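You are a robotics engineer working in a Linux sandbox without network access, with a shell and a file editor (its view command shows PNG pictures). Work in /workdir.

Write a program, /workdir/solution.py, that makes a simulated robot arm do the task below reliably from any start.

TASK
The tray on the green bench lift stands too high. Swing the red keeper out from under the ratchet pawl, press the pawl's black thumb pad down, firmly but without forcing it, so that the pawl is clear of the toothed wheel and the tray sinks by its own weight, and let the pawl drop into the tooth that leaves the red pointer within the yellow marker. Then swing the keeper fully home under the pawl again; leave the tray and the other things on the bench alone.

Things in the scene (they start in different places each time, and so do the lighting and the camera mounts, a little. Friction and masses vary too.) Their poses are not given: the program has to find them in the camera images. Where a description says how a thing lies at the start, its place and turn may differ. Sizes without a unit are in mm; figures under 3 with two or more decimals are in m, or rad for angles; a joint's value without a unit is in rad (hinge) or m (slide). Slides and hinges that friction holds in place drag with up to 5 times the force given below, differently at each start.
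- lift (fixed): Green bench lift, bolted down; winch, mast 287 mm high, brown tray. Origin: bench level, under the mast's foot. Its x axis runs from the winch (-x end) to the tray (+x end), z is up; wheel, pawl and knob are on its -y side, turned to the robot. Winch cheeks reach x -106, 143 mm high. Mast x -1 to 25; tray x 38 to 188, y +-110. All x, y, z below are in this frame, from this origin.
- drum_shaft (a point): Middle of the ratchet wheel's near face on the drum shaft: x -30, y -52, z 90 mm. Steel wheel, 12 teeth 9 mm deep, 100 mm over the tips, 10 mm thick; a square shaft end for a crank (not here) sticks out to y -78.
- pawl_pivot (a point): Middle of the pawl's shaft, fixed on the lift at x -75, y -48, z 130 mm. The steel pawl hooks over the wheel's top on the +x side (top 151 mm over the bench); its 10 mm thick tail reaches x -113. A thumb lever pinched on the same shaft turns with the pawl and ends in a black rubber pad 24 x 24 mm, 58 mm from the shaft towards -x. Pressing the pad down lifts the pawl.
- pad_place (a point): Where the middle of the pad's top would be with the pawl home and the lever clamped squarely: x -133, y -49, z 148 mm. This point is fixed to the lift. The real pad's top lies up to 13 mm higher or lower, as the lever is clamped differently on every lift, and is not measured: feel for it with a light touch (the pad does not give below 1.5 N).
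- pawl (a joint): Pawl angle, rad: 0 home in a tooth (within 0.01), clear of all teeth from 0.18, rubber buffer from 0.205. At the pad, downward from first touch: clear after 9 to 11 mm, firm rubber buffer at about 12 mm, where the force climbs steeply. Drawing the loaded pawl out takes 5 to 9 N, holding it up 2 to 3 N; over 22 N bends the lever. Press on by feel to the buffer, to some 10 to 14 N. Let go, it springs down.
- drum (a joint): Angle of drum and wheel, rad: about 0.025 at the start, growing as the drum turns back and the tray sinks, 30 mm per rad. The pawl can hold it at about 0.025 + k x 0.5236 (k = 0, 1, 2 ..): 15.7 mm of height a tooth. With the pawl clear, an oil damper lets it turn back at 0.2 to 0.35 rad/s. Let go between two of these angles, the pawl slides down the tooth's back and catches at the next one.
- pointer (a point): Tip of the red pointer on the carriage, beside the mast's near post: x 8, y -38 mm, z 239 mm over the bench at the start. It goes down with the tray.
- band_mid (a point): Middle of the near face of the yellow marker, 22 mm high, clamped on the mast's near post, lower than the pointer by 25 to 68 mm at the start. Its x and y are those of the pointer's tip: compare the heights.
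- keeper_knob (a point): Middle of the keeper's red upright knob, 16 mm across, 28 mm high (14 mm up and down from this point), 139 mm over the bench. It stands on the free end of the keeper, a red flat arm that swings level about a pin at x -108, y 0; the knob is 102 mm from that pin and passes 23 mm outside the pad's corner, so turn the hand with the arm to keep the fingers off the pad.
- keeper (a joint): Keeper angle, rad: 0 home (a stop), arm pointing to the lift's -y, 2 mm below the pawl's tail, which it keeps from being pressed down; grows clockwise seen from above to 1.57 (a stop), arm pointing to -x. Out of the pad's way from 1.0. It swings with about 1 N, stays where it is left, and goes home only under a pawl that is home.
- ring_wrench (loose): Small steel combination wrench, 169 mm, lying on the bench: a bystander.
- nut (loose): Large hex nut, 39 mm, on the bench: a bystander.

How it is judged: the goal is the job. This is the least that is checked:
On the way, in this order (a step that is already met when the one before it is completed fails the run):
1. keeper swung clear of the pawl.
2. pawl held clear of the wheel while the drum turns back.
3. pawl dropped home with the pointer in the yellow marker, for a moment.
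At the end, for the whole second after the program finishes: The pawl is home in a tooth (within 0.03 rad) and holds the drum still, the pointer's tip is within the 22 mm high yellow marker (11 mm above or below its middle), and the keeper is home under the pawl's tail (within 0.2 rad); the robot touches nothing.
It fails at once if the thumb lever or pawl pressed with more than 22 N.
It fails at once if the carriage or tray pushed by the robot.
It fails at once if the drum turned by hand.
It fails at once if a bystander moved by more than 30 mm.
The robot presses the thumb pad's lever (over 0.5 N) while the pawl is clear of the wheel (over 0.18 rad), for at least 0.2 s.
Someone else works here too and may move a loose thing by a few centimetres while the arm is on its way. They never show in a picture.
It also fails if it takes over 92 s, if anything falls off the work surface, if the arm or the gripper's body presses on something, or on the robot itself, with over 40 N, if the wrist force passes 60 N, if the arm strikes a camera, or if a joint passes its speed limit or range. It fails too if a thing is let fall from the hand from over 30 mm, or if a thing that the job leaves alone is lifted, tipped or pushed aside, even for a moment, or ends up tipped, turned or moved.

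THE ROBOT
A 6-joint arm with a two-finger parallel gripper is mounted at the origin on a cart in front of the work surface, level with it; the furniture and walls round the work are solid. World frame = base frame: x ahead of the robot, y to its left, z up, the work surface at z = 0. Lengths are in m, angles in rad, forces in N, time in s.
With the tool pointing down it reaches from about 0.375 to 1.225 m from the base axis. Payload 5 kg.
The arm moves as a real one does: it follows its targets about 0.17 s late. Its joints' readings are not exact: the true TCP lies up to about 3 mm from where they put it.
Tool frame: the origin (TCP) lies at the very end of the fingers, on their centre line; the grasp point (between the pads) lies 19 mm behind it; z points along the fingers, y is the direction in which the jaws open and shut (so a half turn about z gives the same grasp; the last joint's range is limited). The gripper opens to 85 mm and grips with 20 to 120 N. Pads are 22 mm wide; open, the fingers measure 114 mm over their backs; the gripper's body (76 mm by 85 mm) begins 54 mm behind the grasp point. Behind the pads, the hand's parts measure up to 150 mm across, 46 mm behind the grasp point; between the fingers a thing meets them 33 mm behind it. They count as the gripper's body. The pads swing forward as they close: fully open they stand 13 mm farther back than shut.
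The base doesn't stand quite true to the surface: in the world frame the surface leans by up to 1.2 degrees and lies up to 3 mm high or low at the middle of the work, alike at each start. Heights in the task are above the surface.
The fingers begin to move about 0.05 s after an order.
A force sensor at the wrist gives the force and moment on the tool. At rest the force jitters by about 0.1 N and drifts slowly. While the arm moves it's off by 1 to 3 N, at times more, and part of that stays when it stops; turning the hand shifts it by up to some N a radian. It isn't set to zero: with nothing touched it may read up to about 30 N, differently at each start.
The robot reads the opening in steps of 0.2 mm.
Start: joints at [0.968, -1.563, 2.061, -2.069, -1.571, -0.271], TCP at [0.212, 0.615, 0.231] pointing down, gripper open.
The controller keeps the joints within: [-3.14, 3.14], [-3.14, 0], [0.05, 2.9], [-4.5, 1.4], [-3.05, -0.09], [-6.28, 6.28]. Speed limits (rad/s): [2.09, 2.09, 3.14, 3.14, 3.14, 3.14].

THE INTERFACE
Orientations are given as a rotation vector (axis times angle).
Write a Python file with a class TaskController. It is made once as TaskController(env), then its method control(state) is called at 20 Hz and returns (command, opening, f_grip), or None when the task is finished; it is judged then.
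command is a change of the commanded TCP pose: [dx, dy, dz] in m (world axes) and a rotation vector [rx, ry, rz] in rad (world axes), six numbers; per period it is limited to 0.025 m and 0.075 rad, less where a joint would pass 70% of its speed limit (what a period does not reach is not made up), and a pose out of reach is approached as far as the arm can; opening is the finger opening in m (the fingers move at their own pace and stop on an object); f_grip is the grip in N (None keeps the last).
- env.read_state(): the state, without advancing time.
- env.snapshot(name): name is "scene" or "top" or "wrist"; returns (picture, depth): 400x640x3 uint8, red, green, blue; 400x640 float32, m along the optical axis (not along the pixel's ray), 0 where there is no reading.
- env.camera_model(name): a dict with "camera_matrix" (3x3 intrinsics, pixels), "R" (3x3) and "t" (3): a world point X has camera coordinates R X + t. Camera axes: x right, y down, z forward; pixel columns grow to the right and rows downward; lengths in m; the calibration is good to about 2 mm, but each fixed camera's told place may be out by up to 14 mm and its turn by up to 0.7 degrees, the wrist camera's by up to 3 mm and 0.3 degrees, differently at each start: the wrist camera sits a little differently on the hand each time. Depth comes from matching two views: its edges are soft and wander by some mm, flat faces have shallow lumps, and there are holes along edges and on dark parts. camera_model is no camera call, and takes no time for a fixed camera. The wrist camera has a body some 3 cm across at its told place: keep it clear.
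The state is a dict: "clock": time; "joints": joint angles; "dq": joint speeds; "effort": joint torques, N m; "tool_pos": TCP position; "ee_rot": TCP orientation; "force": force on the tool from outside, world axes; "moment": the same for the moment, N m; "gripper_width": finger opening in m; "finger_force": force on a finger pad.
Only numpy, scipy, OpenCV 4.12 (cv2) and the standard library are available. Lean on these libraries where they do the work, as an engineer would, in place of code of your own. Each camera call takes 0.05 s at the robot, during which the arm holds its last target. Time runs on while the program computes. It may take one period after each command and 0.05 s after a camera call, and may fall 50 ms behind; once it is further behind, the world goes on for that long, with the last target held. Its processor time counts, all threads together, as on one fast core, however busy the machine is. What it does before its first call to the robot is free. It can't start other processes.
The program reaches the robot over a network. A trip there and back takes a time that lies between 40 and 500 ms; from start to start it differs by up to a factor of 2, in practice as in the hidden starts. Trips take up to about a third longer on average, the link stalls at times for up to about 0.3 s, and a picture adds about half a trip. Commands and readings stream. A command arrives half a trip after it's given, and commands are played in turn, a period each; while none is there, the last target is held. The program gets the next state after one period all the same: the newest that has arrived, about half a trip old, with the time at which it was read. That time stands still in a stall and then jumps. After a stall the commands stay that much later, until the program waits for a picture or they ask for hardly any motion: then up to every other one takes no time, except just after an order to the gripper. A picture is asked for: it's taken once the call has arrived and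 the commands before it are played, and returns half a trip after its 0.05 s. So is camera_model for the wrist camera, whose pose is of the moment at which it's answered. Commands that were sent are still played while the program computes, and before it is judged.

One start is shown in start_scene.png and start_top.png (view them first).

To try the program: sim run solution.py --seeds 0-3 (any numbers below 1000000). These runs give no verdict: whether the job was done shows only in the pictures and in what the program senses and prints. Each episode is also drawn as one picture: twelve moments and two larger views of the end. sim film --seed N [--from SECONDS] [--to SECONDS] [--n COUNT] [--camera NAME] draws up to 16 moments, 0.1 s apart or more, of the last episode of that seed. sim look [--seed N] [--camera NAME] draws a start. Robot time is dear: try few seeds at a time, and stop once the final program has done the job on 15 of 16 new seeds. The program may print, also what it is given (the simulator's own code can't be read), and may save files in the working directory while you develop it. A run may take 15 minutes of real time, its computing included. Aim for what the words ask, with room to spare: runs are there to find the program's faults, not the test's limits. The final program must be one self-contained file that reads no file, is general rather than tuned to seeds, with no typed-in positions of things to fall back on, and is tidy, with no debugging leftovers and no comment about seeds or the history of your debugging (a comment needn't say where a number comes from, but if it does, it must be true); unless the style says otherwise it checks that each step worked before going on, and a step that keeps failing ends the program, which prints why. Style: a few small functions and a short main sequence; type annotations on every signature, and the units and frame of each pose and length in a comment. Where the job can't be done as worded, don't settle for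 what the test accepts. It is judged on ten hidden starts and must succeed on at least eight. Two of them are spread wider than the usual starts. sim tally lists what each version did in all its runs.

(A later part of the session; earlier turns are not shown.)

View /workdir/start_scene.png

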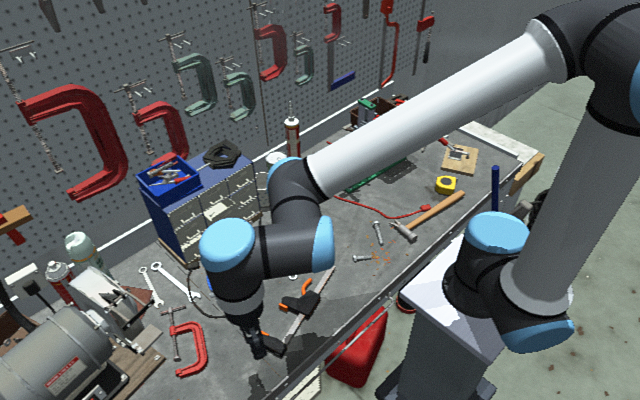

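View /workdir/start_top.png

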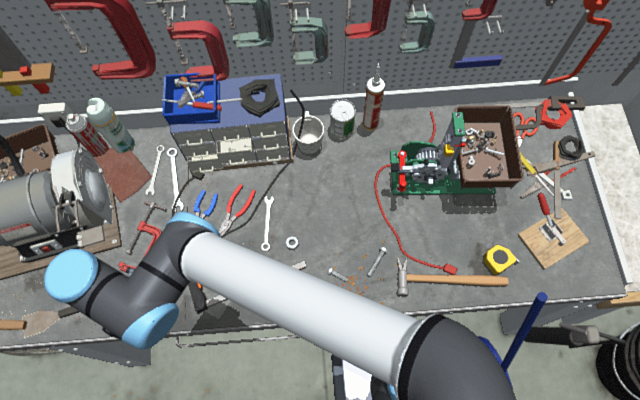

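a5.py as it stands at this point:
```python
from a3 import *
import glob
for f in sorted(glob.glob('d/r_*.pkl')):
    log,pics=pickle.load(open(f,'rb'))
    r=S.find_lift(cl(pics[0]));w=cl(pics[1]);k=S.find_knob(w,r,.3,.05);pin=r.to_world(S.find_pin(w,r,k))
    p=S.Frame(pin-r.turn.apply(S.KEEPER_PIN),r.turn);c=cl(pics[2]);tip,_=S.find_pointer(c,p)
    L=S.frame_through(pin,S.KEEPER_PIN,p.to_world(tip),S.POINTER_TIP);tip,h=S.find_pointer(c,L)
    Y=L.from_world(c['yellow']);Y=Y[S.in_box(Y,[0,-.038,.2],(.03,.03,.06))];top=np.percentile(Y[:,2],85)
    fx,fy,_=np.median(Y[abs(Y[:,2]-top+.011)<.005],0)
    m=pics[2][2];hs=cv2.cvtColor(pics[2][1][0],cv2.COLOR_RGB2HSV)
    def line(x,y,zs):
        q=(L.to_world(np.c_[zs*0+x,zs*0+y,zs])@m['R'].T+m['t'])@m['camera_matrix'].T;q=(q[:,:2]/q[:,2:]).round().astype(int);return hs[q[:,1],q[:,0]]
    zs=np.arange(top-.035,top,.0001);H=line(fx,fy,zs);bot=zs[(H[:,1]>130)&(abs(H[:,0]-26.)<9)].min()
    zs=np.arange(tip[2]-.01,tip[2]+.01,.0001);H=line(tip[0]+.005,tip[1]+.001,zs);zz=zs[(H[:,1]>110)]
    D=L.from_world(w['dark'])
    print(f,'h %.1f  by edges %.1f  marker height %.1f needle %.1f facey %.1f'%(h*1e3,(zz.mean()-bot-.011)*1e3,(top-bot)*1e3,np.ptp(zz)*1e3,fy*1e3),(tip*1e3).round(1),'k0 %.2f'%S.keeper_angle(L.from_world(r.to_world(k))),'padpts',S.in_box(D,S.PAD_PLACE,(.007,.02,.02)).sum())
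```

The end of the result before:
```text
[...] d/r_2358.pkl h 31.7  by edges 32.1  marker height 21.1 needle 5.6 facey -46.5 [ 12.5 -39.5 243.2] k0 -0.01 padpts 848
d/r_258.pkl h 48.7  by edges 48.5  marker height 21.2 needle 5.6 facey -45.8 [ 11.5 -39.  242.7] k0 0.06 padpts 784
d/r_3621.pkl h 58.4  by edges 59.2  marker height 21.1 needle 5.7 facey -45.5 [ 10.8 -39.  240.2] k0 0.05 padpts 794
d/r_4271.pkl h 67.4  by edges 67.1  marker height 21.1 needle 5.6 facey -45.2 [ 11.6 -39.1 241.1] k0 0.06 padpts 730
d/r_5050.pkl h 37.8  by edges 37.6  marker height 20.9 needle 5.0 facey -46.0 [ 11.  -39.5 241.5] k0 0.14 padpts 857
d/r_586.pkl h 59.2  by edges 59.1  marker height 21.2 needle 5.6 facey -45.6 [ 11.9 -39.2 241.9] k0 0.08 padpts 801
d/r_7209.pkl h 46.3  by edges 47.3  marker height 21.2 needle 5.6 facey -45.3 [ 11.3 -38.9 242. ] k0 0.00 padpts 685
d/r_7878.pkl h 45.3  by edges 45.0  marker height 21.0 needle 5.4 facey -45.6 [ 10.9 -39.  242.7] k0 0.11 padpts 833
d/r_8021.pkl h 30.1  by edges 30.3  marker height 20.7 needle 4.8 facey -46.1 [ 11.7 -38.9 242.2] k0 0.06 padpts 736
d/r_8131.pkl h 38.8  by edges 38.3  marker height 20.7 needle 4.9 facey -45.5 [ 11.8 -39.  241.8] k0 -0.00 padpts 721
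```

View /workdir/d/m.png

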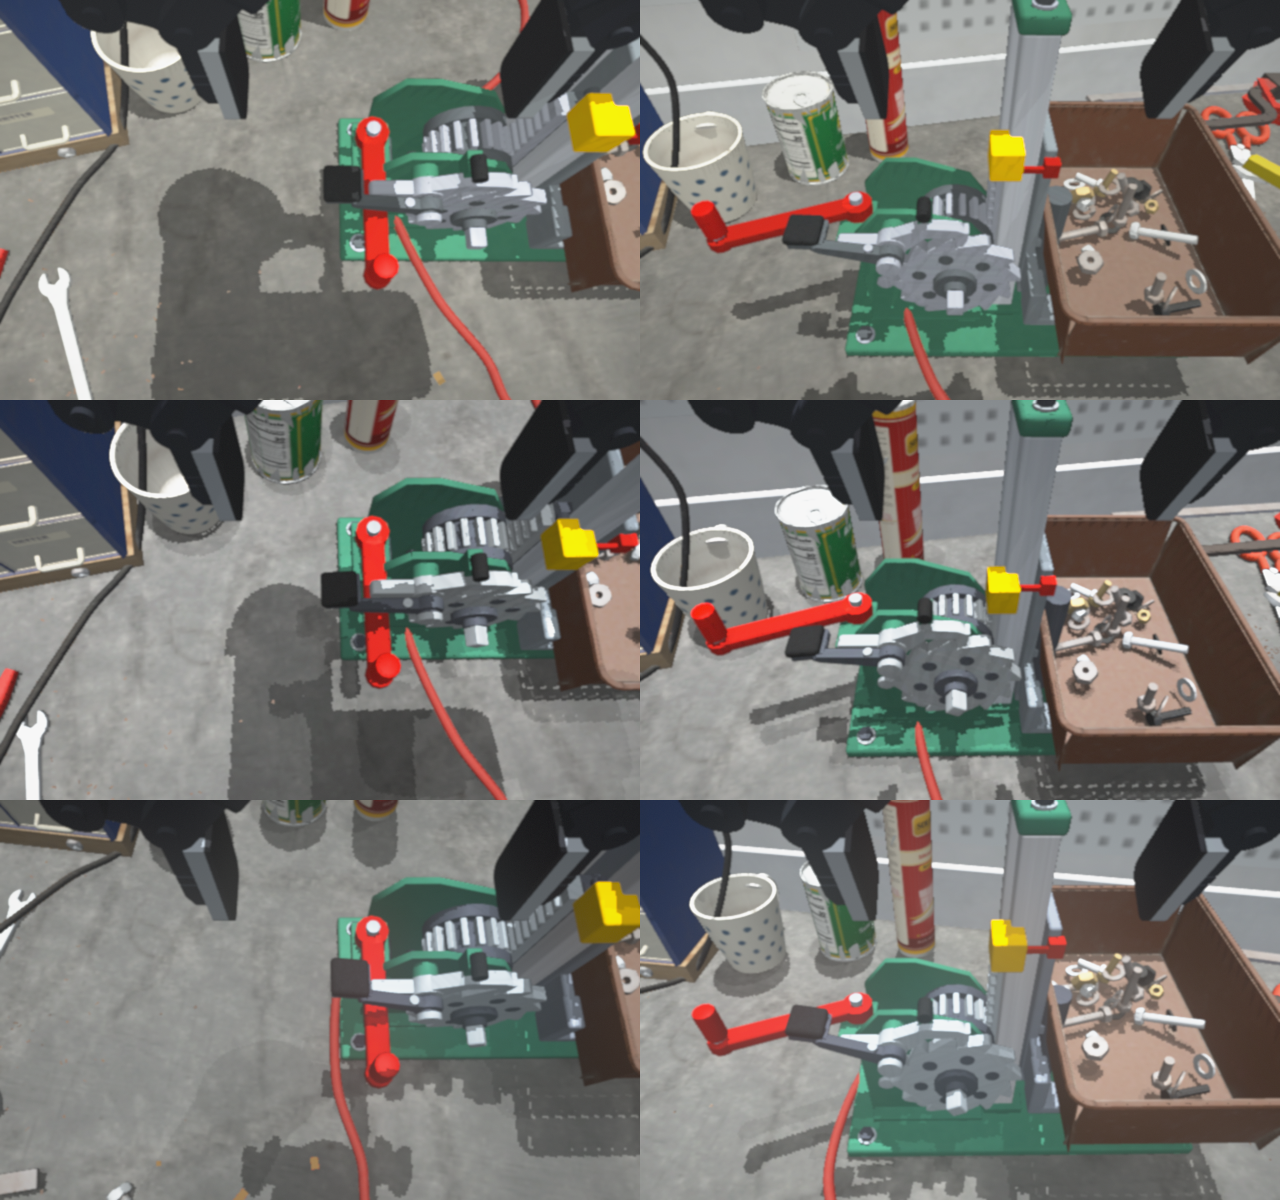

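```bash
cd /workdir; cat >> a5.py <<'E'
    out=[]
    for j,c,hf in((2,tip+[.006,0,0],(.004,.004,.002)),(2,[fx,fy,top-.011],(.006,.003,.008)),(2,[fx,fy+.006,top],(.005,.003,.002)),(1,L.from_world(r.to_world(k)),(.005,.005,.003)),(1,S.find_pad(w,L),(.008,.008,.005))):
        (im,d),m=pics[j][1:];P=L.from_world(cloud(d,m).reshape(-1,3));H=cv2.cvtColor(im,cv2.COLOR_RGB2HSV).reshape(-1,3)[S.in_box(P,c,hf)]
        out.append(np.median(H,0).astype(int))
    print('   HSV needle,face,top,knob,pad',*out)
E
python3 a5.py | grep HSV; cat solution.py; awk 'length>100' solution.py
```

```text
   HSV needle,face,top,knob,pad [  2 176 187] [ 23 204 168] [ 30 245 247] [  1 202 180] [ 0 10 52]
   HSV needle,face,top,knob,pad [  1 190 140] [ 24 243 211] [ 30 245 247] [  2 205 247] [10 11 72]
   HSV needle,face,top,knob,pad [  2 203 183] [ 22 243 212] [ 30 245 247] [  1 219 220] [120   6  40]
   HSV needle,face,top,knob,pad [  1 192 130] [ 24 239 164] [ 30 245 247] [  2 191 247] [110   6  41]
   HSV needle,face,top,knob,pad [  1 196 150] [ 24 237 144] [ 30 245 247] [  1 207 244] [60  7 39]
   HSV needle,face,top,knob,pad [  2 199 138] [ 24 243 211] [ 30 245 247] [  1 197 246] [90  6 45]
   HSV needle,face,top,knob,pad [  1 199 179] [ 23 241 184] [ 29 245 247] [  1 217 243] [120   9  59]
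   HSV needle,face,top,knob,pad [  1 184 139] [ 24 241 176] [ 30 245 247] [  1 200 148] [75  6 44]
   HSV needle,face,top,knob,pad [  1 186 129] [ 24 240 171] [ 29 245 247] [  1 203 245] [100  15  67]
   HSV needle,face,top,knob,pad [  2 151 141] [ 23 178 167] [ 25 219 226] [  1 181 241] [173  16  80]
   HSV needle,face,top,knob,pad [  1 202 128] [ 25 239 160] [ 27 244 237] [  1 220 193] [108  18  57]
"""Lower a ratchet bench lift until its pointer stands in the yellow marker.

Units are m, rad, N and s throughout. "World" is the robot's base frame; "lift" is the lift's
frame (origin under the mast, x towards the tray, y away from the robot, z up).
Steps that take time are generators that yield one command per control period.
"""
from dataclasses import dataclass
from typing import Any, Callable, Generator, Optional

import cv2
import numpy as np
from scipy.spatial import KDTree
from scipy.spatial.transform import Rotation

Array = np.ndarray
Command = tuple[Array, float, float]
Steps = Generator[Command, None, Any]

PERIOD = 0.05  # s
UP = np.array([0.0, 0.0, 1.0])

# The lift.
KEEPER_PIN = np.array([-0.108, 0.0, 0.153])  # m, lift: on the pin's axis, level with the knob's top
PAWL_PIVOT = np.array([-0.075, -0.048, 0.130])  # m, lift
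PAD_PLACE = np.array([-0.133, -0.049, 0.148])  # m, lift
POINTER_TIP = np.array([0.008, -0.038, 0.239])  # m, lift, at the start
MAST_TOP = np.array([0.012, 0.0, 0.287])  # m, lift
KEEPER_LENGTH = 0.102  # m, pin to knob
TOOTH_DROP = 0.0157  # m of tray height per tooth
TOOTH_TIME_FAST, TOOTH_TIME_SLOW = 0.5236 / 0.35, 0.5236 / 0.2  # s per tooth, pawl clear
MARKER_HALF = 0.011  # m, half the marker's height

# The hand.
JAWS_OPEN, JAWS_WIDE, JAWS_CAGE, JAWS_SHUT = 0.085, 0.036, 0.019, 0.0  # m
GRIP = 20.0  # N
HAND_DOWN = Rotation.from_matrix([[0, -1, 0], [-1, 0, 0], [0, 0, -1]])  # lift: jaws along x
KEEPER_VIEW = np.array([-0.130, -0.070, 0.270])  # m, lift: TCP for looking at keeper and pad
MARKER_VIEW = np.array([-0.010, -0.112, 0.285])  # m, lift: TCP for looking at the marker
MARKER_TILT = 0.45  # rad about the lift's x
TRAVEL_HEIGHT = 0.350  # m, world z of the TCP when crossing the bench
HOVER_HEIGHT = 0.195  # m, lift z of the TCP when crossing the winch
CAGE_DEPTH = 0.018  # m, TCP below the knob's top

# Swinging the keeper.
KEEPER_OPEN, KEEPER_NEARLY_HOME = 1.24, 0.07  # rad, where the swings end
KEEPER_IS_CLEAR, KEEPER_IS_HOME = 1.10, 0.08  # rad, what the picture must show afterwards
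STOP_FORCE, JAM_FORCE = 6.5, 25.0  # N; the latter allows for drag and for the turning sensor

# Pressing the pad; depths are downward from first touch.
PAD_GAP = 0.009  # m over the pad as seen, where feeling for it starts
PAD_LIFT = 0.003  # m over the pad as felt, where the fingers are off it
SAFE_DEPTH, MAX_DEPTH = 0.008, 0.017  # m: pawl still in its tooth; buffer overdue
FREE_TO_BUFFER = 0.0025  # m from the pawl coming free to a firm press on the buffer
TOUCH_FORCE, FREE_FORCE = 2.0, 3.2  # N: contact; below this the pawl carries no load
FIRM_FORCE, PRESS_FORCE, EASE_FORCE, ABORT_FORCE = 10.0, 11.7, 13.0, 17.0  # N
BUFFER_STIFFNESS, ARM_STIFFNESS = 16e3, 20e3  # N/m
HOLD_SHARE, HOLD_MARGIN = 0.92, 0.55  # share of the fastest descent; s for stalls and letting go


class Failure(Exception):
    """A step did not work; the message says why."""


@dataclass
class Frame:
    """A frame given by its origin (m, world) and its turn from the world's axes."""

    origin: Array
    turn: Rotation

    def to_world(self, points: Array) -> Array:
        return self.origin + points @ self.turn.as_matrix().T

    def from_world(self, points: Array) -> Array:
        return (points - self.origin) @ self.turn.as_matrix()


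@dataclass
class Stroke:
    """What has been felt of the pad's travel."""

    touch: Array  # m, world: the TCP at first touch
    slope: Array  # world: TCP shift per unit of depth, following the pad's arc
    known: float = SAFE_DEPTH  # m of depth that can be pressed without feeling
    free: float = np.inf  # m of depth at which the drum starts to turn

    def at(self, depth: float) -> Array:
        """The TCP position (m, world) at a depth (m)."""
        return self.touch + depth * self.slope

    def depth_of(self, position: Array) -> float:
        """The depth (m) of a TCP position (m, world)."""
        return float(self.touch[2] - position[2])

    def note(self, depth: float, force: float) -> None:
        """Learn where the pawl comes free: from the load falling off, then from the buffer."""
        if depth > SAFE_DEPTH and force > FIRM_FORCE:
            self.free = depth - FREE_TO_BUFFER
        elif depth > SAFE_DEPTH and force < FREE_FORCE and np.isinf(self.free):
            self.free = depth


def about_z(angle: float) -> Rotation:
    return Rotation.from_rotvec(angle * UP)


def heading(vector: Array) -> float:
    return float(np.arctan2(vector[1], vector[0]))


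def frame_through(seen: Array, known: Array, seen_aim: Array, known_aim: Array) -> Frame:
    """The upright frame that puts `known` on `seen` and lines up the two aims.

    Seen points: m, world. Known points: m, lift."""
    turn = about_z(heading(seen_aim - seen) - heading(known_aim - known))
    return Frame(seen - turn.apply(known), turn)


def ramp(duration: float) -> Array:
    """Shares from 0 to 1 that start and end gently, one per period."""
    count = int(np.ceil(duration / PERIOD))
    return (1 - np.cos(np.pi * np.arange(1, count + 1) / count)) / 2


class Arm:
    """The newest state and the commanded TCP pose (m, world) and opening (m)."""

    def __init__(self, env: Any, state: dict) -> None:
        self.env, self.state = env, state
        self.position = np.array(state["tool_pos"])
        self.turn = Rotation.from_rotvec(state["ee_rot"])
        self.opening = JAWS_OPEN
        self.force_zero = np.zeros(3)  # N, world

    def force(self) -> Array:
        """The contact force on the tool (N, world)."""
        return self.state["force"] - self.force_zero

    def step(self, position: Array, turn: Rotation) -> Command:
        change = np.r_[position - self.position, (turn * self.turn.inv()).as_rotvec()]
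        self.position, self.turn = position, turn
        return change, self.opening, GRIP

    def move(self, position: Array, turn: Rotation, speed: float = 0.14) -> Steps:
        """Go straight to a pose (m, world) at a mean speed in m/s."""
        start, start_turn = self.position, self.turn
        shift, twist = position - start, (turn * start_turn.inv()).as_rotvec()
        for share in ramp(max(np.linalg.norm(shift) / speed, np.linalg.norm(twist) / 0.75, 0.4)):
            yield self.step(start + share * shift, Rotation.from_rotvec(share * twist) * start_turn)

    def wait(self, duration: float) -> Steps:
        for _ in range(round(duration / PERIOD)):
            yield self.step(self.position, self.turn)

    def settle(self) -> Steps:
        """Wait until the readings show the arm at rest on its target."""
        for _ in range(round(3.0 / PERIOD)):
            yield from self.wait(PERIOD)
            if (np.linalg.norm(self.state["tool_pos"] - self.position) < 0.001
                    and np.abs(self.state["dq"]).max() < 0.01):
                return
        raise Failure("the arm did not reach its target")

    def tare(self) -> Steps:
        """Come to rest and take the present force as zero."""
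        yield from self.settle()
        readings = []
        for _ in range(8):
            yield from self.wait(PERIOD)
            readings.append(self.state["force"])
        self.force_zero = np.median(readings, axis=0)


# ---------------------------------------------------------------- seeing

def coloured_points(env: Any, camera: str) -> dict[str, Array]:
    """Take a picture and return its points (m, world), sorted by colour."""
    picture, depth = env.snapshot(camera)
    model = env.camera_model(camera)
    hue, saturation, value = cv2.split(cv2.cvtColor(picture, cv2.COLOR_RGB2HSV))
    masks = {
        "red": ((hue < 6) | (hue > 172)) & (saturation > 140) & (value > 50),
        "yellow": (hue > 18) & (hue < 35) & (saturation > 170) & (value > 60),
        "green": (hue > 60) & (hue < 90) & (saturation > 70),
        "dark": (value < 110) & (saturation < 70),
    }
    clouds = {}
    for colour, mask in masks.items():
        rows, columns = np.nonzero(mask & (depth > 0))
        rays = np.c_[columns, rows, np.ones(len(rows))] @ np.linalg.inv(model["camera_matrix"]).T
        clouds[colour] = (rays * depth[rows, columns, None] - model["t"]) @ model["R"]
    return clouds


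def select(points: Array, chosen: Array, name: str, least: int = 20) -> Array:
    if np.count_nonzero(chosen) < least:
        raise Failure(f"cannot see the {name}")
    return points[chosen]


def in_box(points: Array, middle: Array, half: tuple[float, float, float]) -> Array:
    """Which points lie in a box; all lengths in m, in the points' frame."""
    return np.all(np.abs(points - middle) < half, axis=1)


def densest(points: Array, radius: float) -> Array:
    """The fullest ball of the given radius (m) among the points."""
    tree = KDTree(points)
    counts = tree.query_ball_point(points[::4], radius, return_length=True)
    return points[tree.query_ball_point(points[::4][np.argmax(counts)], radius)]


def mid_height(points: Array) -> float:
    """The z half way between the points' bottom and top (m, in their frame)."""
    return float(np.percentile(points[:, 2], [2, 98]).mean())


def find_lift(clouds: dict[str, Array]) -> Frame:
    """The lift's rough frame, from the mast's green cap, the marker and the red keeper."""
    green, yellow, red = clouds["green"], clouds["yellow"], clouds["red"]
    keeper_middle = KEEPER_PIN - [0.0, 0.044, 0.020]  # m, lift
    to_keeper = keeper_middle - MAST_TOP  # m, lift
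    candidates = green[np.abs(green[:, 2] - MAST_TOP[2]) < 0.04]
    while len(candidates) >= 20:
        cap = np.median(densest(candidates, 0.05), axis=0)  # m, world
        candidates = candidates[np.linalg.norm(candidates - cap, axis=1) > 0.06]
        marker = yellow[in_box(yellow, cap - 0.09 * UP, (0.07, 0.07, 0.06))]
        if len(marker) < 5:
            continue
        # Seen from above, the keeper lies in the quarter turn clockwise of the marker.
        offset = Frame(cap, about_z(heading(np.median(marker, axis=0) - cap))).from_world(red)  # m
        keeper = red[(offset[:, 0] > 0) & (offset[:, 1] < 0)
                     & (np.abs(np.hypot(*offset.T[:2]) - np.hypot(*to_keeper[:2])) < 0.04)
                     & (np.abs(offset[:, 2] - to_keeper[2]) < 0.03)]
        if len(keeper) >= 20:
            return frame_through(cap, MAST_TOP, keeper.mean(axis=0), keeper_middle)
    raise Failure("cannot see the lift")


def keeper_angle(points: Array) -> Array:
    """The angle from home, round the keeper's pin, of one or more points (m, lift)."""
    offset = points - KEEPER_PIN
    return np.arctan2(-offset[..., 0], -offset[..., 1])


def find_knob(clouds: dict[str, Array], lift: Frame, max_angle: float, slack: float) -> Array:
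    """The middle of the knob's top (m, lift), sought within `slack` (m) of its arc."""
    red = lift.from_world(clouds["red"])
    offset = red - KEEPER_PIN
    on_arc = ((np.abs(np.linalg.norm(offset[:, :2], axis=1) - KEEPER_LENGTH) < slack)
              & (np.abs(keeper_angle(red) - max_angle / 2) < max_angle / 2 + slack / KEEPER_LENGTH)
              & (np.abs(offset[:, 2]) < slack))
    knob = select(red, on_arc, "keeper's knob", 200)
    top = np.sort(knob[:, 2])[-100]  # m, lift z, ignoring stray points
    return densest(knob[np.abs(knob[:, 2] - top) < 0.003], 0.016).mean(axis=0)


def find_pin(clouds: dict[str, Array], lift: Frame, knob: Array) -> Array:
    """The keeper's pin, level with the knob's top; both in m, lift."""
    red = lift.from_world(clouds["red"]) - knob
    reach = np.linalg.norm(red[:, :2], axis=1)  # m from the knob
    near_pin = in_box(red + knob, KEEPER_PIN, (0.05, 0.05, 0.1))
    boss = select(red, near_pin & (np.abs(reach - KEEPER_LENGTH) < 0.012)
                  & (np.abs(red[:, 2] + 0.028) < 0.005), "keeper's pin")
    return knob + about_z(heading(densest(boss, 0.025).mean(axis=0))).apply([KEEPER_LENGTH, 0, 0])


def find_pad(clouds: dict[str, Array], lift: Frame) -> Array:
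    """The middle of the pad's top (m, lift)."""
    dark = lift.from_world(clouds["dark"])
    pad = select(dark, in_box(dark, PAD_PLACE, (0.007, 0.020, 0.020)), "thumb pad", 100)
    _, y, z = np.median(pad, axis=0)
    radius = np.linalg.norm(PAD_PLACE - PAWL_PIVOT)  # m
    return np.array([PAWL_PIVOT[0] - np.sqrt(radius**2 - (z - PAWL_PIVOT[2])**2), y, z])


def find_pointer(clouds: dict[str, Array], lift: Frame) -> tuple[Array, float]:
    """The pointer's tip (m, lift) and its height over the marker's middle (m)."""
    red, yellow = lift.from_world(clouds["red"]), lift.from_world(clouds["yellow"])
    track = POINTER_TIP - 0.04 * UP, (0.035, 0.035, 0.06)  # m, lift: box round the pointer's path
    pointer = densest(select(red, in_box(red, *track), "pointer"), 0.025)
    marker = densest(select(yellow, in_box(yellow, *track), "marker", 200), 0.025)
    tip_x = np.percentile(pointer[:, 0], 1)
    needle = pointer[pointer[:, 0] < tip_x + 0.012]
    tip = np.array([tip_x, np.median(needle[:, 1]), mid_height(needle)])
    return tip, mid_height(needle) - mid_height(marker)


def look(arm: Arm, lift: Frame, place: Array, tilt: float = 0.0) -> Steps:
    """Return the wrist camera's points (m, world) with the TCP at `place` (m, lift)."""
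    arm.opening = JAWS_OPEN
    yield from arm.move(lift.to_world(place), lift.turn * Rotation.from_euler("x", tilt) * HAND_DOWN)
    yield from arm.settle()
    return coloured_points(arm.env, "wrist")


def look_at_keeper(arm: Arm, lift: Frame) -> Steps:
    """Return the keeper's angle."""
    winch = yield from look(arm, lift, KEEPER_VIEW)
    return float(keeper_angle(find_knob(winch, lift, max_angle=np.pi / 2, slack=0.016)))


def look_at_pointer(arm: Arm, lift: Frame) -> Steps:
    """Return the pointer's tip (m, lift) and its height over the marker's middle (m)."""
    return find_pointer((yield from look(arm, lift, MARKER_VIEW, MARKER_TILT)), lift)


def go_to_lift(arm: Arm) -> Steps:
    """Bring the hand over the winch; returns the lift's rough frame."""
    lift = find_lift(coloured_points(arm.env, "top"))
    over_winch = np.r_[lift.to_world(KEEPER_VIEW)[:2], TRAVEL_HEIGHT]  # m, world
    yield from arm.move(np.r_[arm.position[:2], TRAVEL_HEIGHT], arm.turn)
    yield from arm.move(over_winch, lift.turn * HAND_DOWN, speed=0.2)
    return lift


def survey(arm: Arm, rough: Frame) -> Steps:
    """Return the lift's frame and the middle of the pad's top (m, lift), seen from close by."""
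    winch = yield from look(arm, rough, KEEPER_VIEW)
    knob = find_knob(winch, rough, max_angle=0.3, slack=0.05)  # m, rough lift frame
    pin = rough.to_world(find_pin(winch, rough, knob))  # m, world
    pinned = Frame(pin - rough.turn.apply(KEEPER_PIN), rough.turn)
    tip, _ = yield from look_at_pointer(arm, pinned)
    if abs(np.linalg.norm(tip - KEEPER_PIN) - np.linalg.norm(POINTER_TIP - KEEPER_PIN)) > 0.012:
        raise Failure("the keeper and the pointer as seen do not fit the lift's shape")
    lift = frame_through(pin, KEEPER_PIN, pinned.to_world(tip), POINTER_TIP)
    return lift, find_pad(winch, lift)


# ---------------------------------------------------------------- the keeper

def knob_pose(lift: Frame, angle: float) -> tuple[Array, Rotation]:
    """The TCP pose (m, world) with a finger on each side of the knob, along its path."""
    swing = about_z(-angle)
    place = KEEPER_PIN + swing.apply([0.0, -KEEPER_LENGTH, -CAGE_DEPTH])  # m, lift
    return lift.to_world(place), lift.turn * swing * HAND_DOWN


def above(lift: Frame, position: Array) -> Array:
    """The point at hover height over a position; both in m, world."""
    return np.r_[position[:2], lift.origin[2] + HOVER_HEIGHT]


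def swing_keeper(arm: Arm, lift: Frame, end: float) -> Steps:
    """Cage the knob loosely, so that nothing strains the pin, and lead it to an angle."""
    start = yield from look_at_keeper(arm, lift)
    position, turn = knob_pose(lift, start)
    arm.opening = JAWS_WIDE
    yield from arm.move(above(lift, position), turn)
    yield from arm.move(position, turn, speed=0.07)
    yield from arm.tare()
    arm.opening = JAWS_CAGE
    yield from arm.wait(0.3)
    for share in ramp(max(abs(end - start) / 0.5, 0.5)):
        yield arm.step(*knob_pose(lift, start + share * (end - start)))
        if np.linalg.norm(arm.force()) > JAM_FORCE:
            raise Failure("the keeper jams")


def seat_keeper(arm: Arm, lift: Frame) -> Steps:
    """Creep on with the caged knob until the home stop pushes back."""
    yield from arm.tare()
    for angle in np.arange(KEEPER_NEARLY_HOME, -0.13, -0.025 * PERIOD):
        yield arm.step(*knob_pose(lift, angle))
        if lift.turn.inv().apply(arm.force())[0] < -STOP_FORCE:
            return
    raise Failure("did not feel the keeper's home stop")


def leave_knob(arm: Arm, lift: Frame) -> Steps:
    """Let go of the knob; returns the angle at which the keeper is then seen."""
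    arm.opening = JAWS_WIDE
    yield from arm.wait(0.4)
    yield from arm.move(above(lift, arm.position), arm.turn, speed=0.1)
    return (yield from look_at_keeper(arm, lift))


def open_keeper(arm: Arm, lift: Frame) -> Steps:
    yield from swing_keeper(arm, lift, KEEPER_OPEN)
    angle = yield from leave_knob(arm, lift)
    if angle < KEEPER_IS_CLEAR:
        raise Failure(f"the keeper opened only to {angle:.2f} rad")
    print(f"Keeper open at {angle:.2f} rad.")


def close_keeper(arm: Arm, lift: Frame) -> Steps:
    yield from swing_keeper(arm, lift, KEEPER_NEARLY_HOME)
    yield from seat_keeper(arm, lift)
    angle = yield from leave_knob(arm, lift)
    if angle > KEEPER_IS_HOME:
        raise Failure(f"the keeper stands {angle:.2f} rad short of home")
    print(f"Keeper home at {angle:.2f} rad.")


# ---------------------------------------------------------------- the pawl

def reach_pad(arm: Arm, lift: Frame, position: Array) -> Steps:
    """Bring the shut fingers down to a position (m, world) just over the pad."""
    arm.opening = JAWS_SHUT
    yield from arm.move(above(lift, position), lift.turn * HAND_DOWN)
    yield from arm.move(position, arm.turn, speed=0.06)
    yield from arm.tare()


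def feel_for_pad(arm: Arm, lift: Frame, pad: Array) -> Steps:
    """Creep down onto the pad seen at `pad` (m, lift); returns the stroke that starts there."""
    spoke = pad - 0.006 * UP - PAWL_PIVOT  # m, lift: shaft to pad, half way down
    slope = lift.turn.apply([spoke[2] / spoke[0], 0.0, -1.0])
    seen = Stroke(lift.to_world(pad - [0.002, 0.0, 0.0]), slope)
    yield from reach_pad(arm, lift, seen.at(-PAD_GAP))
    for depth in np.arange(-PAD_GAP, SAFE_DEPTH, 0.003 * PERIOD):
        yield arm.step(seen.at(depth), arm.turn)
        if arm.force()[2] > TOUCH_FORCE:
            return Stroke(seen.at(seen.depth_of(arm.state["tool_pos"])), slope)
    raise Failure("did not feel the thumb pad")


def next_depth(depth: float, reached: float, force: float) -> float:
    """The next depth to command, given the last one, the measured one (m) and the force (N).

    The command never leads the reading by more than would give PRESS_FORCE if the buffer began
    right there, so late readings slow the press down instead of overloading the lever."""
    if force > EASE_FORCE:
        return depth - 0.0005 * PERIOD
    if force > PRESS_FORCE:
        return depth
    lead = PRESS_FORCE / ARM_STIFFNESS + (PRESS_FORCE - force) / BUFFER_STIFFNESS  # m
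    return float(np.clip(reached + lead, depth, depth + 0.005 * PERIOD))


def press_pad(arm: Arm, stroke: Stroke, teeth: int) -> Steps:
    """Hold the pawl on its buffer so briefly that even the fastest drum passes at most `teeth`.

    Updates the stroke with what is felt; returns the highest force on the pad (N)."""
    hold = teeth * TOOTH_TIME_FAST * HOLD_SHARE - HOLD_MARGIN  # s
    depths = [stroke.depth_of(arm.position)]  # m, commanded, one per period
    planned = list(depths[0] + (stroke.known - depths[0]) * ramp(1.4))  # m
    peak = 0.0
    while np.count_nonzero(np.array(depths) > stroke.free) * PERIOD < hold:
        force, reached = arm.force()[2], stroke.depth_of(arm.state["tool_pos"])
        if force > ABORT_FORCE or reached > MAX_DEPTH or len(depths) * PERIOD > hold + 10.0:
            raise Failure(f"the pad feels wrong: {force:.1f} N at {reached * 1e3:.1f} mm")
        stroke.note(reached, force)
        peak = max(peak, force)
        depths.append(planned.pop(0) if planned else next_depth(depths[-1], reached, force))
        yield arm.step(stroke.at(depths[-1]), arm.turn)
    stroke.known = depths[-1]
    for command in arm.move(stroke.at(-PAD_LIFT), arm.turn, speed=0.04):
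        peak = max(peak, arm.force()[2])
        yield command
    return peak


def lower_tray(arm: Arm, lift: Frame, pad: Array) -> Steps:
    """Press and look in turn until the tooth nearest to the marker's middle holds the tray.

    The tray cannot be raised again, so each press errs on the short side. `pad`: m, lift."""
    stroke = None
    for _ in range(6):
        _, height = yield from look_at_pointer(arm, lift)
        print(f"Pointer {height * 1e3:+.1f} mm from the marker's middle.")
        if height < -MARKER_HALF:
            raise Failure("the pointer is below the marker and the tray cannot be raised")
        teeth = round(height / TOOTH_DROP)
        if teeth <= 0:
            return
        if stroke is None:
            stroke = yield from feel_for_pad(arm, lift, pad)
        else:
            yield from reach_pad(arm, lift, stroke.at(-PAD_LIFT))
        force = yield from press_pad(arm, stroke, teeth)
        print(f"Pad pressed with {force:.1f} N.")
        yield from arm.move(above(lift, arm.position), arm.turn)
        # With the moves to the next picture, this lets the slowest drum run on to its tooth.
        yield from arm.wait(TOOTH_TIME_SLOW / 2)
    raise Failure("the tray does not sink to the marker")


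# ---------------------------------------------------------------- the job

def attempt(step: Callable[..., Steps], arm: Arm, *arguments: Any) -> Steps:
    """Run a step; if it fails, lift the hand clear and try again, up to three times in all."""
    for _ in range(3):
        try:
            return (yield from step(arm, *arguments))
        except Failure as failure:
            reason = f"{step.__name__} failed: {failure}"
            print(f"{reason}.")
            clear = np.r_[arm.position[:2], max(arm.position[2], HOVER_HEIGHT)]  # m, world
            yield from arm.move(clear, arm.turn)
    raise Failure(reason)


def lower_lift(arm: Arm) -> Steps:
    rough = yield from attempt(go_to_lift, arm)
    lift, pad = yield from attempt(survey, arm, rough)
    yield from attempt(open_keeper, arm, lift)
    yield from attempt(lower_tray, arm, lift, pad)
    yield from attempt(close_keeper, arm, lift)
    print("Done.")


class TaskController:
    def __init__(self, env: Any) -> None:
        self.arm = Arm(env, env.read_state())
        self.steps = lower_lift(self.arm)

    def control(self, state: dict) -> Optional[Command]:
        self.arm.state = state
        try:
            return next(self.steps, None)
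        except Failure as failure:
            print(f"Giving up: {failure}.")
            return None
    yield from arm.move(lift.to_world(place), lift.turn * Rotation.from_euler("x", tilt) * HAND_DOWN)
```

```bash
cd /workdir; cat > ed.py <<'E'
s=open('solution.py').read()
def rep(a,b):
    global s
    assert a in s,a
    s=s.replace(a,b)
rep('saturation > 140','saturation > 110');rep('(hue > 18) & (hue < 35) & (saturation > 170)','(hue > 17) & (hue < 35) & (saturation > 125)')
rep('saturation > 70','saturation > 50');rep('value < 110','value < 130')
rep('(0.035, 0.035, 0.06)','(0.025, 0.035, 0.06)');rep('1.10, 0.08','1.10, 0.06')
rep('''    yield from arm.move(lift.to_world(place), lift.turn * Rotation.from_euler("x", tilt) * HAND_DOWN)
''','''    turn = lift.turn * Rotation.from_euler("x", tilt) * HAND_DOWN
    yield from arm.move(lift.to_world(place), turn)
''')
rep('red[:, 2] + 0.028','red[:, 2] + KNOB_HEIGHT');rep('TOOTH_DROP = ',"KNOB_HEIGHT = 0.028  # m over the keeper's arm\nTOOTH_DROP = ")
rep('''-> Command:
        change''','''-> Command:
        """The command that takes the TCP to a nearby pose (m, world)."""
        change''')
rep('''The command never leads the reading by more than would give PRESS_FORCE if the buffer began
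    right there, so''','''The command leads the reading only by about what would give PRESS_FORCE if the buffer began
    right there, so''')
open('solution.py','w').write(s)
E
python3 ed.py; echo "    print('   rough',((r.to_world(S.KEEPER_PIN)-pin)*1e3).round(),np.degrees((r.turn*L.turn.inv()).as_rotvec()[2]).round(1),'last h',round(S.find_pointer(cl([q for q in pics[1:] if q[2]['R'][2,2]>-.85][-1]),L)[1]*1e3,1))" >> a5.py; python3 a5.py | grep -v HSV
```

```text
d/r_17829.pkl h 33.4  by edges 32.8  marker height 20.7 needle 5.0 facey -45.7 [ 10.3 -39.  240.5] k0 0.08 padpts 820
   rough [-16.  -5. -14.] -3.1 last h 0.7
d/r_2358.pkl h 31.8  by edges 31.9  marker height 21.1 needle 5.0 facey -46.4 [ 12.  -39.3 242.9] k0 -0.01 padpts 846
   rough [-16.  17. -12.] 0.1 last h 1.8
d/r_258.pkl h 50.1  by edges 48.4  marker height 21.2 needle 5.6 facey -45.8 [ 11.1 -39.  242.1] k0 0.06 padpts 794
   rough [-7. -8.  1.] 0.7 last h 2.9
d/r_3621.pkl h 58.7  by edges 59.2  marker height 21.1 needle 5.6 facey -45.5 [ 10.5 -38.9 240.2] k0 0.05 padpts 790
   rough [-7. -8. -9.] -1.2 last h -4.1
d/r_4271.pkl h 68.9  by edges 67.1  marker height 21.2 needle 5.6 facey -45.2 [ 11.  -38.9 240. ] k0 0.06 padpts 728
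   rough [-4.  3.  1.] 0.7 last h 5.6
d/r_5050.pkl h 39.0  by edges 37.6  marker height 21.0 needle 5.0 facey -46.1 [ 10.8 -39.4 241.1] k0 0.14 padpts 851
   rough [  2.  -1. -10.] -5.1 last h -7.7
d/r_586.pkl h 60.0  by edges 59.1  marker height 21.2 needle 5.6 facey -45.6 [ 11.6 -39.2 241.1] k0 0.08 padpts 799
   rough [0. 1. 6.] -0.2 last h -3.6
d/r_7209.pkl h 47.2  by edges 47.3  marker height 21.2 needle 5.5 facey -45.2 [ 10.9 -38.8 242. ] k0 0.00 padpts 685
   rough [-6. -6.  3.] 1.4 last h 1.0
d/r_7878.pkl h 45.4  by edges 45.0  marker height 21.0 needle 5.5 facey -45.5 [ 10.8 -39.  242.4] k0 0.11 padpts 832
   rough [-0. -5.  0.] -1.4 last h 14.5
d/r_8021.pkl h 30.4  by edges 30.2  marker height 20.7 needle 5.0 facey -46.1 [ 11.2 -38.7 241.5] k0 0.06 padpts 738
   rough [1. 4. 2.] 3.3 last h 0.1
d/r_8131.pkl h 39.0  by edges 38.4  marker height 20.8 needle 4.9 facey -45.6 [ 11.6 -38.9 241.8] k0 -0.00 padpts 717
   rough [-11.  -3.   1.] 2.7 last h -7.2
```

```bash
cd /workdir; sed -i 's/\[2, 98\]/[4, 96]/; s/bottom and top (m, in their frame)\./bottom and top (m, in their frame), strays ignored./' solution.py; python3 a5.py | grep -v HSV | cut -c1-48
```

```text
d/r_17829.pkl h 32.8  by edges 32.8  marker heig
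   rough [-16.  -5. -14.] -3.1 last h 0.7
d/r_2358.pkl h 31.1  by edges 31.9  marker heigh
   rough [-16.  17. -12.] 0.1 last h 1.5
d/r_258.pkl h 48.3  by edges 48.4  marker height
   rough [-7. -8.  1.] 0.7 last h 2.2
d/r_3621.pkl h 58.3  by edges 59.1  marker heigh
   rough [-7. -8. -9.] -1.2 last h -4.7
d/r_4271.pkl h 66.7  by edges 67.1  marker heigh
   rough [-4.  3.  1.] 0.7 last h 3.4
d/r_5050.pkl h 37.4  by edges 37.6  marker heigh
   rough [  2.  -1. -10.] -5.1 last h -8.3
d/r_586.pkl h 58.6  by edges 59.1  marker height
   rough [0. 1. 6.] -0.2 last h -3.7
d/r_7209.pkl h 46.3  by edges 47.3  marker heigh
   rough [-6. -6.  3.] 1.4 last h 0.3
d/r_7878.pkl h 44.7  by edges 45.0  marker heigh
   rough [-0. -5.  0.] -1.4 last h 13.1
d/r_8021.pkl h 30.0  by edges 30.3  marker heigh
   rough [1. 4. 2.] 3.3 last h -0.4
d/r_8131.pkl h 37.9  by edges 38.4  marker heigh
   rough [-11.  -3.   1.] 2.7 last h -8.0
```

```bash
cd /workdir; sim run solution.py --seeds 100-107 | grep -v -e drawn -e printed
```

```text
seed 100: ran (53.06 s)
  peaks (forces smoothed over 0.04 s; joint_speed as a share of its limit): {'wrist_N': 11.27, 'joint_speed': 0.42}
    Keeper open at 1.21 rad.
    Pointer +32.9 mm from the marker's middle.
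    Pad pressed with 10.9 N.
    Pointer +2.4 mm from the marker's middle.
    Keeper home at 0.00 rad.
    Done.
seed 101: ran (52.85 s)
  peaks (forces smoothed over 0.04 s; joint_speed as a share of its limit): {'wrist_N': 12.34, 'joint_speed': 0.52}
    Keeper open at 1.21 rad.
    Pointer +30.3 mm from the marker's middle.
    Pad pressed with 11.7 N.
    Pointer -2.1 mm from the marker's middle.
    Keeper home at -0.02 rad.
    Done.
seed 102: ran (59.03 s)
  peaks (forces smoothed over 0.04 s; joint_speed as a share of its limit): {'wrist_N': 12.78, 'joint_speed': 0.51}
    Keeper open at 1.19 rad.
    Pointer +27.7 mm from the marker's middle.
    Pad pressed with 11.2 N.
    Pointer +13.2 mm from the marker's middle.
    Pad pressed with 12.0 N.
    Pointer -2.9 mm from the marker's middle.
    Keeper home at -0.01 rad.
    Done.
seed 103: ran (66.01 s)
  peaks (forces smoothed over 0.04 s; joint_speed as a share of its limit): {'wrist_N': 13.2, 'joint_speed': 0.56}
    Keeper open at 1.22 rad.
    Pointer +54.3 mm from the marker's middle.
    Pad pressed with 11.5 N.
    Pointer +22.1 mm from the marker's middle.
    Pad pressed with 11.2 N.
    Pointer +6.0 mm from the marker's middle.
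    Keeper home at -0.02 rad.
    Done.
seed 104: ran (59.42 s)
  peaks (forces smoothed over 0.04 s; joint_speed as a share of its limit): {'wrist_N': 14.94, 'joint_speed': 0.48}
    Keeper open at 1.20 rad.
    Pointer +35.0 mm from the marker's middle.
    Pad pressed with 11.5 N.
    Pointer +19.6 mm from the marker's middle.
    Pad pressed with 12.1 N.
    Pointer +4.2 mm from the marker's middle.
    Keeper home at -0.01 rad.
    Done.
seed 105: ran (54.73 s)
  peaks (forces smoothed over 0.04 s; joint_speed as a share of its limit): {'wrist_N': 14.45, 'joint_speed': 0.55}
    Keeper open at 1.20 rad.
    Pointer +29.0 mm from the marker's middle.
    Pad pressed with 11.3 N.
    Pointer -1.6 mm from the marker's middle.
    Keeper home at -0.01 rad.
    Done.
seed 106: ran (62.23 s)
  peaks (forces smoothed over 0.04 s; joint_speed as a share of its limit): {'wrist_N': 12.14, 'joint_speed': 0.51}
    Keeper open at 1.20 rad.
    Pointer +53.0 mm from the marker's middle.
    Pad pressed with 11.4 N.
    Pointer +22.2 mm from the marker's middle.
    Pad pressed with 11.2 N.
    Pointer +6.9 mm from the marker's middle.
    Keeper home at -0.01 rad.
    Done.
seed 107: ran (63.16 s)
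  peaks (forces smoothed over 0.04 s; joint_speed as a share of its limit): {'wrist_N': 16.89, 'joint_speed': 0.55}
    Keeper open at 1.20 rad.
    Pointer +49.5 mm from the marker's middle.
    Pad pressed with 11.6 N.
    Pointer +17.9 mm from the marker's middle.
    Pad pressed with 11.9 N.
    Pointer +1.1 mm from the marker's middle.
    Keeper home at -0.01 rad.
    Done.
8 run
```

```bash
cd /workdir; sim run solution.py --seeds 108-115 | grep -v -e printed; sim tally
```

```text
seed 108: ran (63.38 s)
  peaks (forces smoothed over 0.04 s; joint_speed as a share of its limit): {'wrist_N': 16.05, 'joint_speed': 0.45}
    Keeper open at 1.21 rad.
    Pointer +56.8 mm from the marker's middle.
    Pad pressed with 11.5 N.
    Pointer +9.8 mm from the marker's middle.
    Pad pressed with 11.1 N.
    Pointer -5.8 mm from the marker's middle.
    Keeper home at -0.00 rad.
    Done.
seed 109: ran (66.78 s)
  peaks (forces smoothed over 0.04 s; joint_speed as a share of its limit): {'wrist_N': 15.4, 'joint_speed': 0.52}
    Keeper open at 1.20 rad.
    Pointer +60.6 mm from the marker's middle.
    Pad pressed with 12.1 N.
    Pointer +13.8 mm from the marker's middle.
    Pad pressed with 12.2 N.
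    Pointer -1.0 mm from the marker's middle.
    Keeper home at -0.01 rad.
    Done.
seed 110: ran (63.03 s)
  peaks (forces smoothed over 0.04 s; joint_speed as a share of its limit): {'wrist_N': 14.47, 'joint_speed': 0.52}
    Keeper open at 1.22 rad.
    Pointer +64.2 mm from the marker's middle.
    Pad pressed with 13.1 N.
    Pointer +14.8 mm from the marker's middle.
    Pad pressed with 12.8 N.
    Pointer +1.1 mm from the marker's middle.
    Keeper home at -0.01 rad.
    Done.
seed 111: ran (62.33 s)
  peaks (forces smoothed over 0.04 s; joint_speed as a share of its limit): {'wrist_N': 14.82, 'joint_speed': 0.52}
    Keeper open at 1.20 rad.
    Pointer +33.5 mm from the marker's middle.
    Pad pressed with 11.0 N.
    Pointer +17.5 mm from the marker's middle.
    Pad pressed with 11.5 N.
    Pointer +2.9 mm from the marker's middle.
    Keeper home at -0.02 rad.
    Done.
seed 112: ran (62.38 s)
  peaks (forces smoothed over 0.04 s; joint_speed as a share of its limit): {'wrist_N': 12.92, 'joint_speed': 0.45}
    Keeper open at 1.20 rad.
    Pointer +31.7 mm from the marker's middle.
    Pad pressed with 11.6 N.
    Pointer +16.2 mm from the marker's middle.
    Pad pressed with 11.2 N.
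    Pointer +0.7 mm from the marker's middle.
    Keeper home at -0.02 rad.
    Done.
seed 113: ran (52.71 s)
  peaks (forces smoothed over 0.04 s; joint_speed as a share of its limit): {'wrist_N': 11.84, 'joint_speed': 0.43}
    Keeper open at 1.18 rad.
    Pointer +50.4 mm from the marker's middle.
    Pad pressed with 11.2 N.
    Pointer +3.0 mm from the marker's middle.
    Keeper home at -0.01 rad.
    Done.
seed 114: ran (61.44 s)
  peaks (forces smoothed over 0.04 s; joint_speed as a share of its limit): {'wrist_N': 14.38, 'joint_speed': 0.54}
    Keeper open at 1.21 rad.
    Pointer +48.6 mm from the marker's middle.
    Pad pressed with 12.1 N.
    Pointer +16.6 mm from the marker's middle.
    Pad pressed with 12.0 N.
    Pointer +1.1 mm from the marker's middle.
    Keeper home at -0.01 rad.
    Done.
seed 115: ran (60.52 s)
  peaks (forces smoothed over 0.04 s; joint_speed as a share of its limit): {'wrist_N': 14.64, 'joint_speed': 0.51}
    Keeper open at 1.19 rad.
    Pointer +40.6 mm from the marker's middle.
    Pad pressed with 10.8 N.
    Pointer +9.2 mm from the marker's middle.
    Pad pressed with 10.6 N.
    Pointer -6.0 mm from the marker's middle.
    Keeper home at -0.00 rad.
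    Done.
seed 108 drawn, picture: /workdir/pics/film_30_108.png
seed 109 drawn, picture: /workdir/pics/film_30_109.png
seed 110 drawn, picture: /workdir/pics/film_30_110.png
seed 111 drawn, picture: /workdir/pics/film_30_111.png
seed 112 drawn, picture: /workdir/pics/film_30_112.png
seed 113 drawn, picture: /workdir/pics/film_30_113.png
seed 114 drawn, picture: /workdir/pics/film_30_114.png
seed 115 drawn, picture: /workdir/pics/film_30_115.png
8 run
version 1, p0.py: 1 runs, on seeds 0; peak wrist force 0 N, highest fall 0 mm, largest shift of a thing to be left alone 0 mm
version 2, p1.py: 1 runs, on seeds 0; peak wrist force 2 N, highest fall 0 mm, largest shift of a thing to be left alone 0 mm
version 3, dbg.py: 1 runs, on seeds 0; peak wrist force 12 N, highest fall 0 mm, largest shift of a thing to be left alone 0 mm
version 4, dbg.py: 3 runs, on seeds 1,4-5; peak wrist force 13 N, highest fall 0 mm, largest shift of a thing to be left alone 0 mm
version 5, dbg.py: 4 runs, on seeds 2-3,5-6; peak wrist force 14 N, highest fall 0 mm, largest shift of a thing to be left alone 0 mm
version 6, dbg.py: 4 runs, on seeds 7-10; peak wrist force 16 N, highest fall 0 mm, largest shift of a thing to be left alone 0 mm
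version 7, solution.py as it stands: 16 runs, on seeds 100-115; peak wrist force 17 N, highest fall 0 mm, largest shift of a thing to be left alone 0 mm
```

```bash
cd /workdir; cp $(ls -t pics/*_107.png | head -1) d/m.png; rm -f ed.py dbg.py tail.py p0.py p1.py; ls
```

View /workdir/d/m.png

```text
a1.py
a2.py
a3.py
a4.py
a5.py
d
pics
solution.py
start_scene.png
start_top.png
u.py
```

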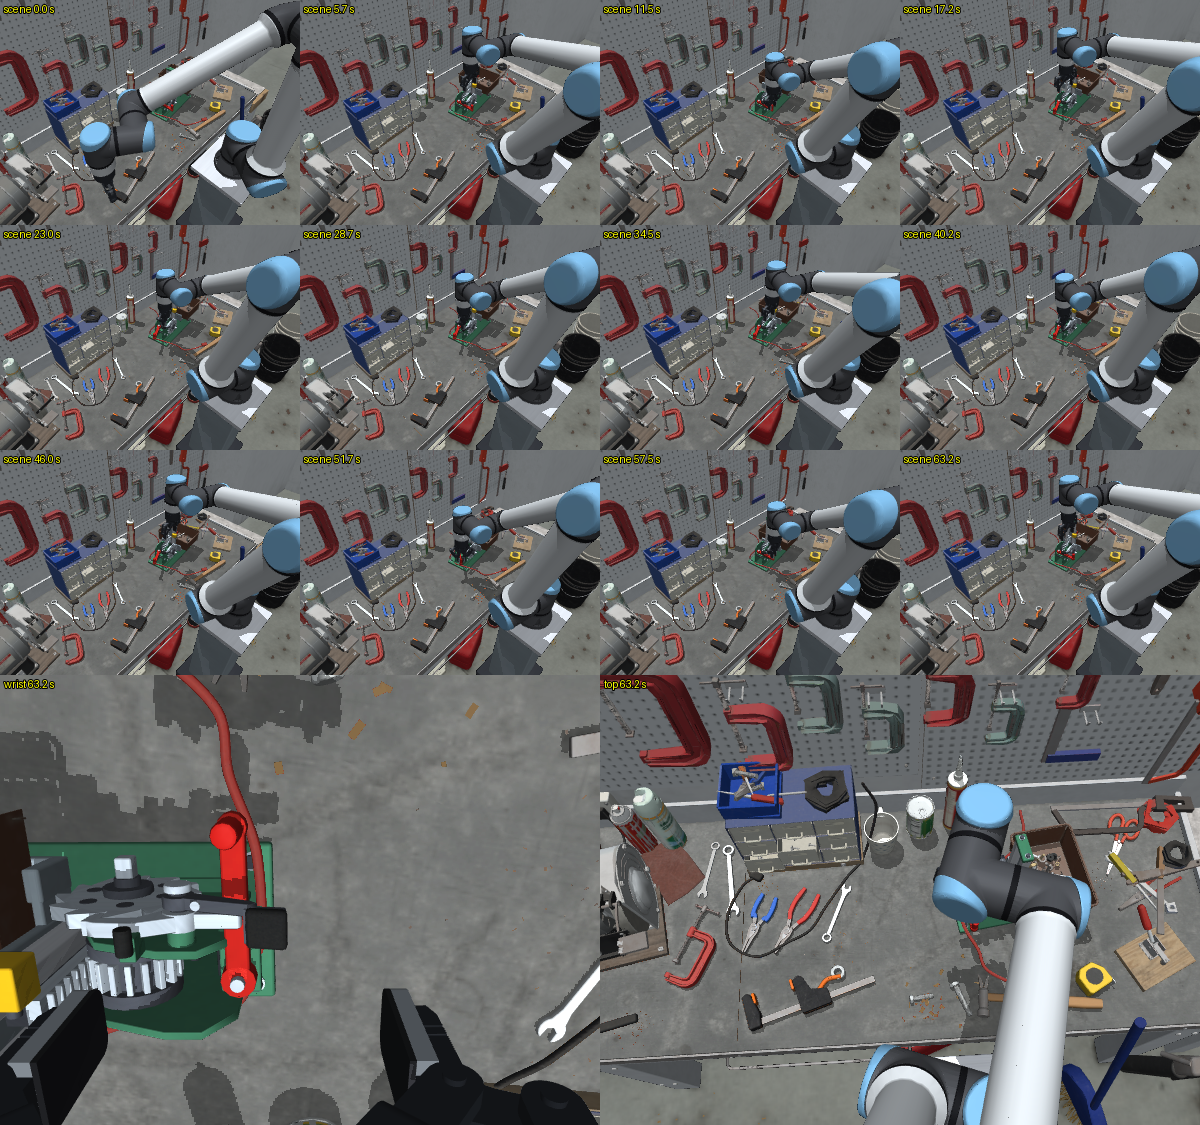

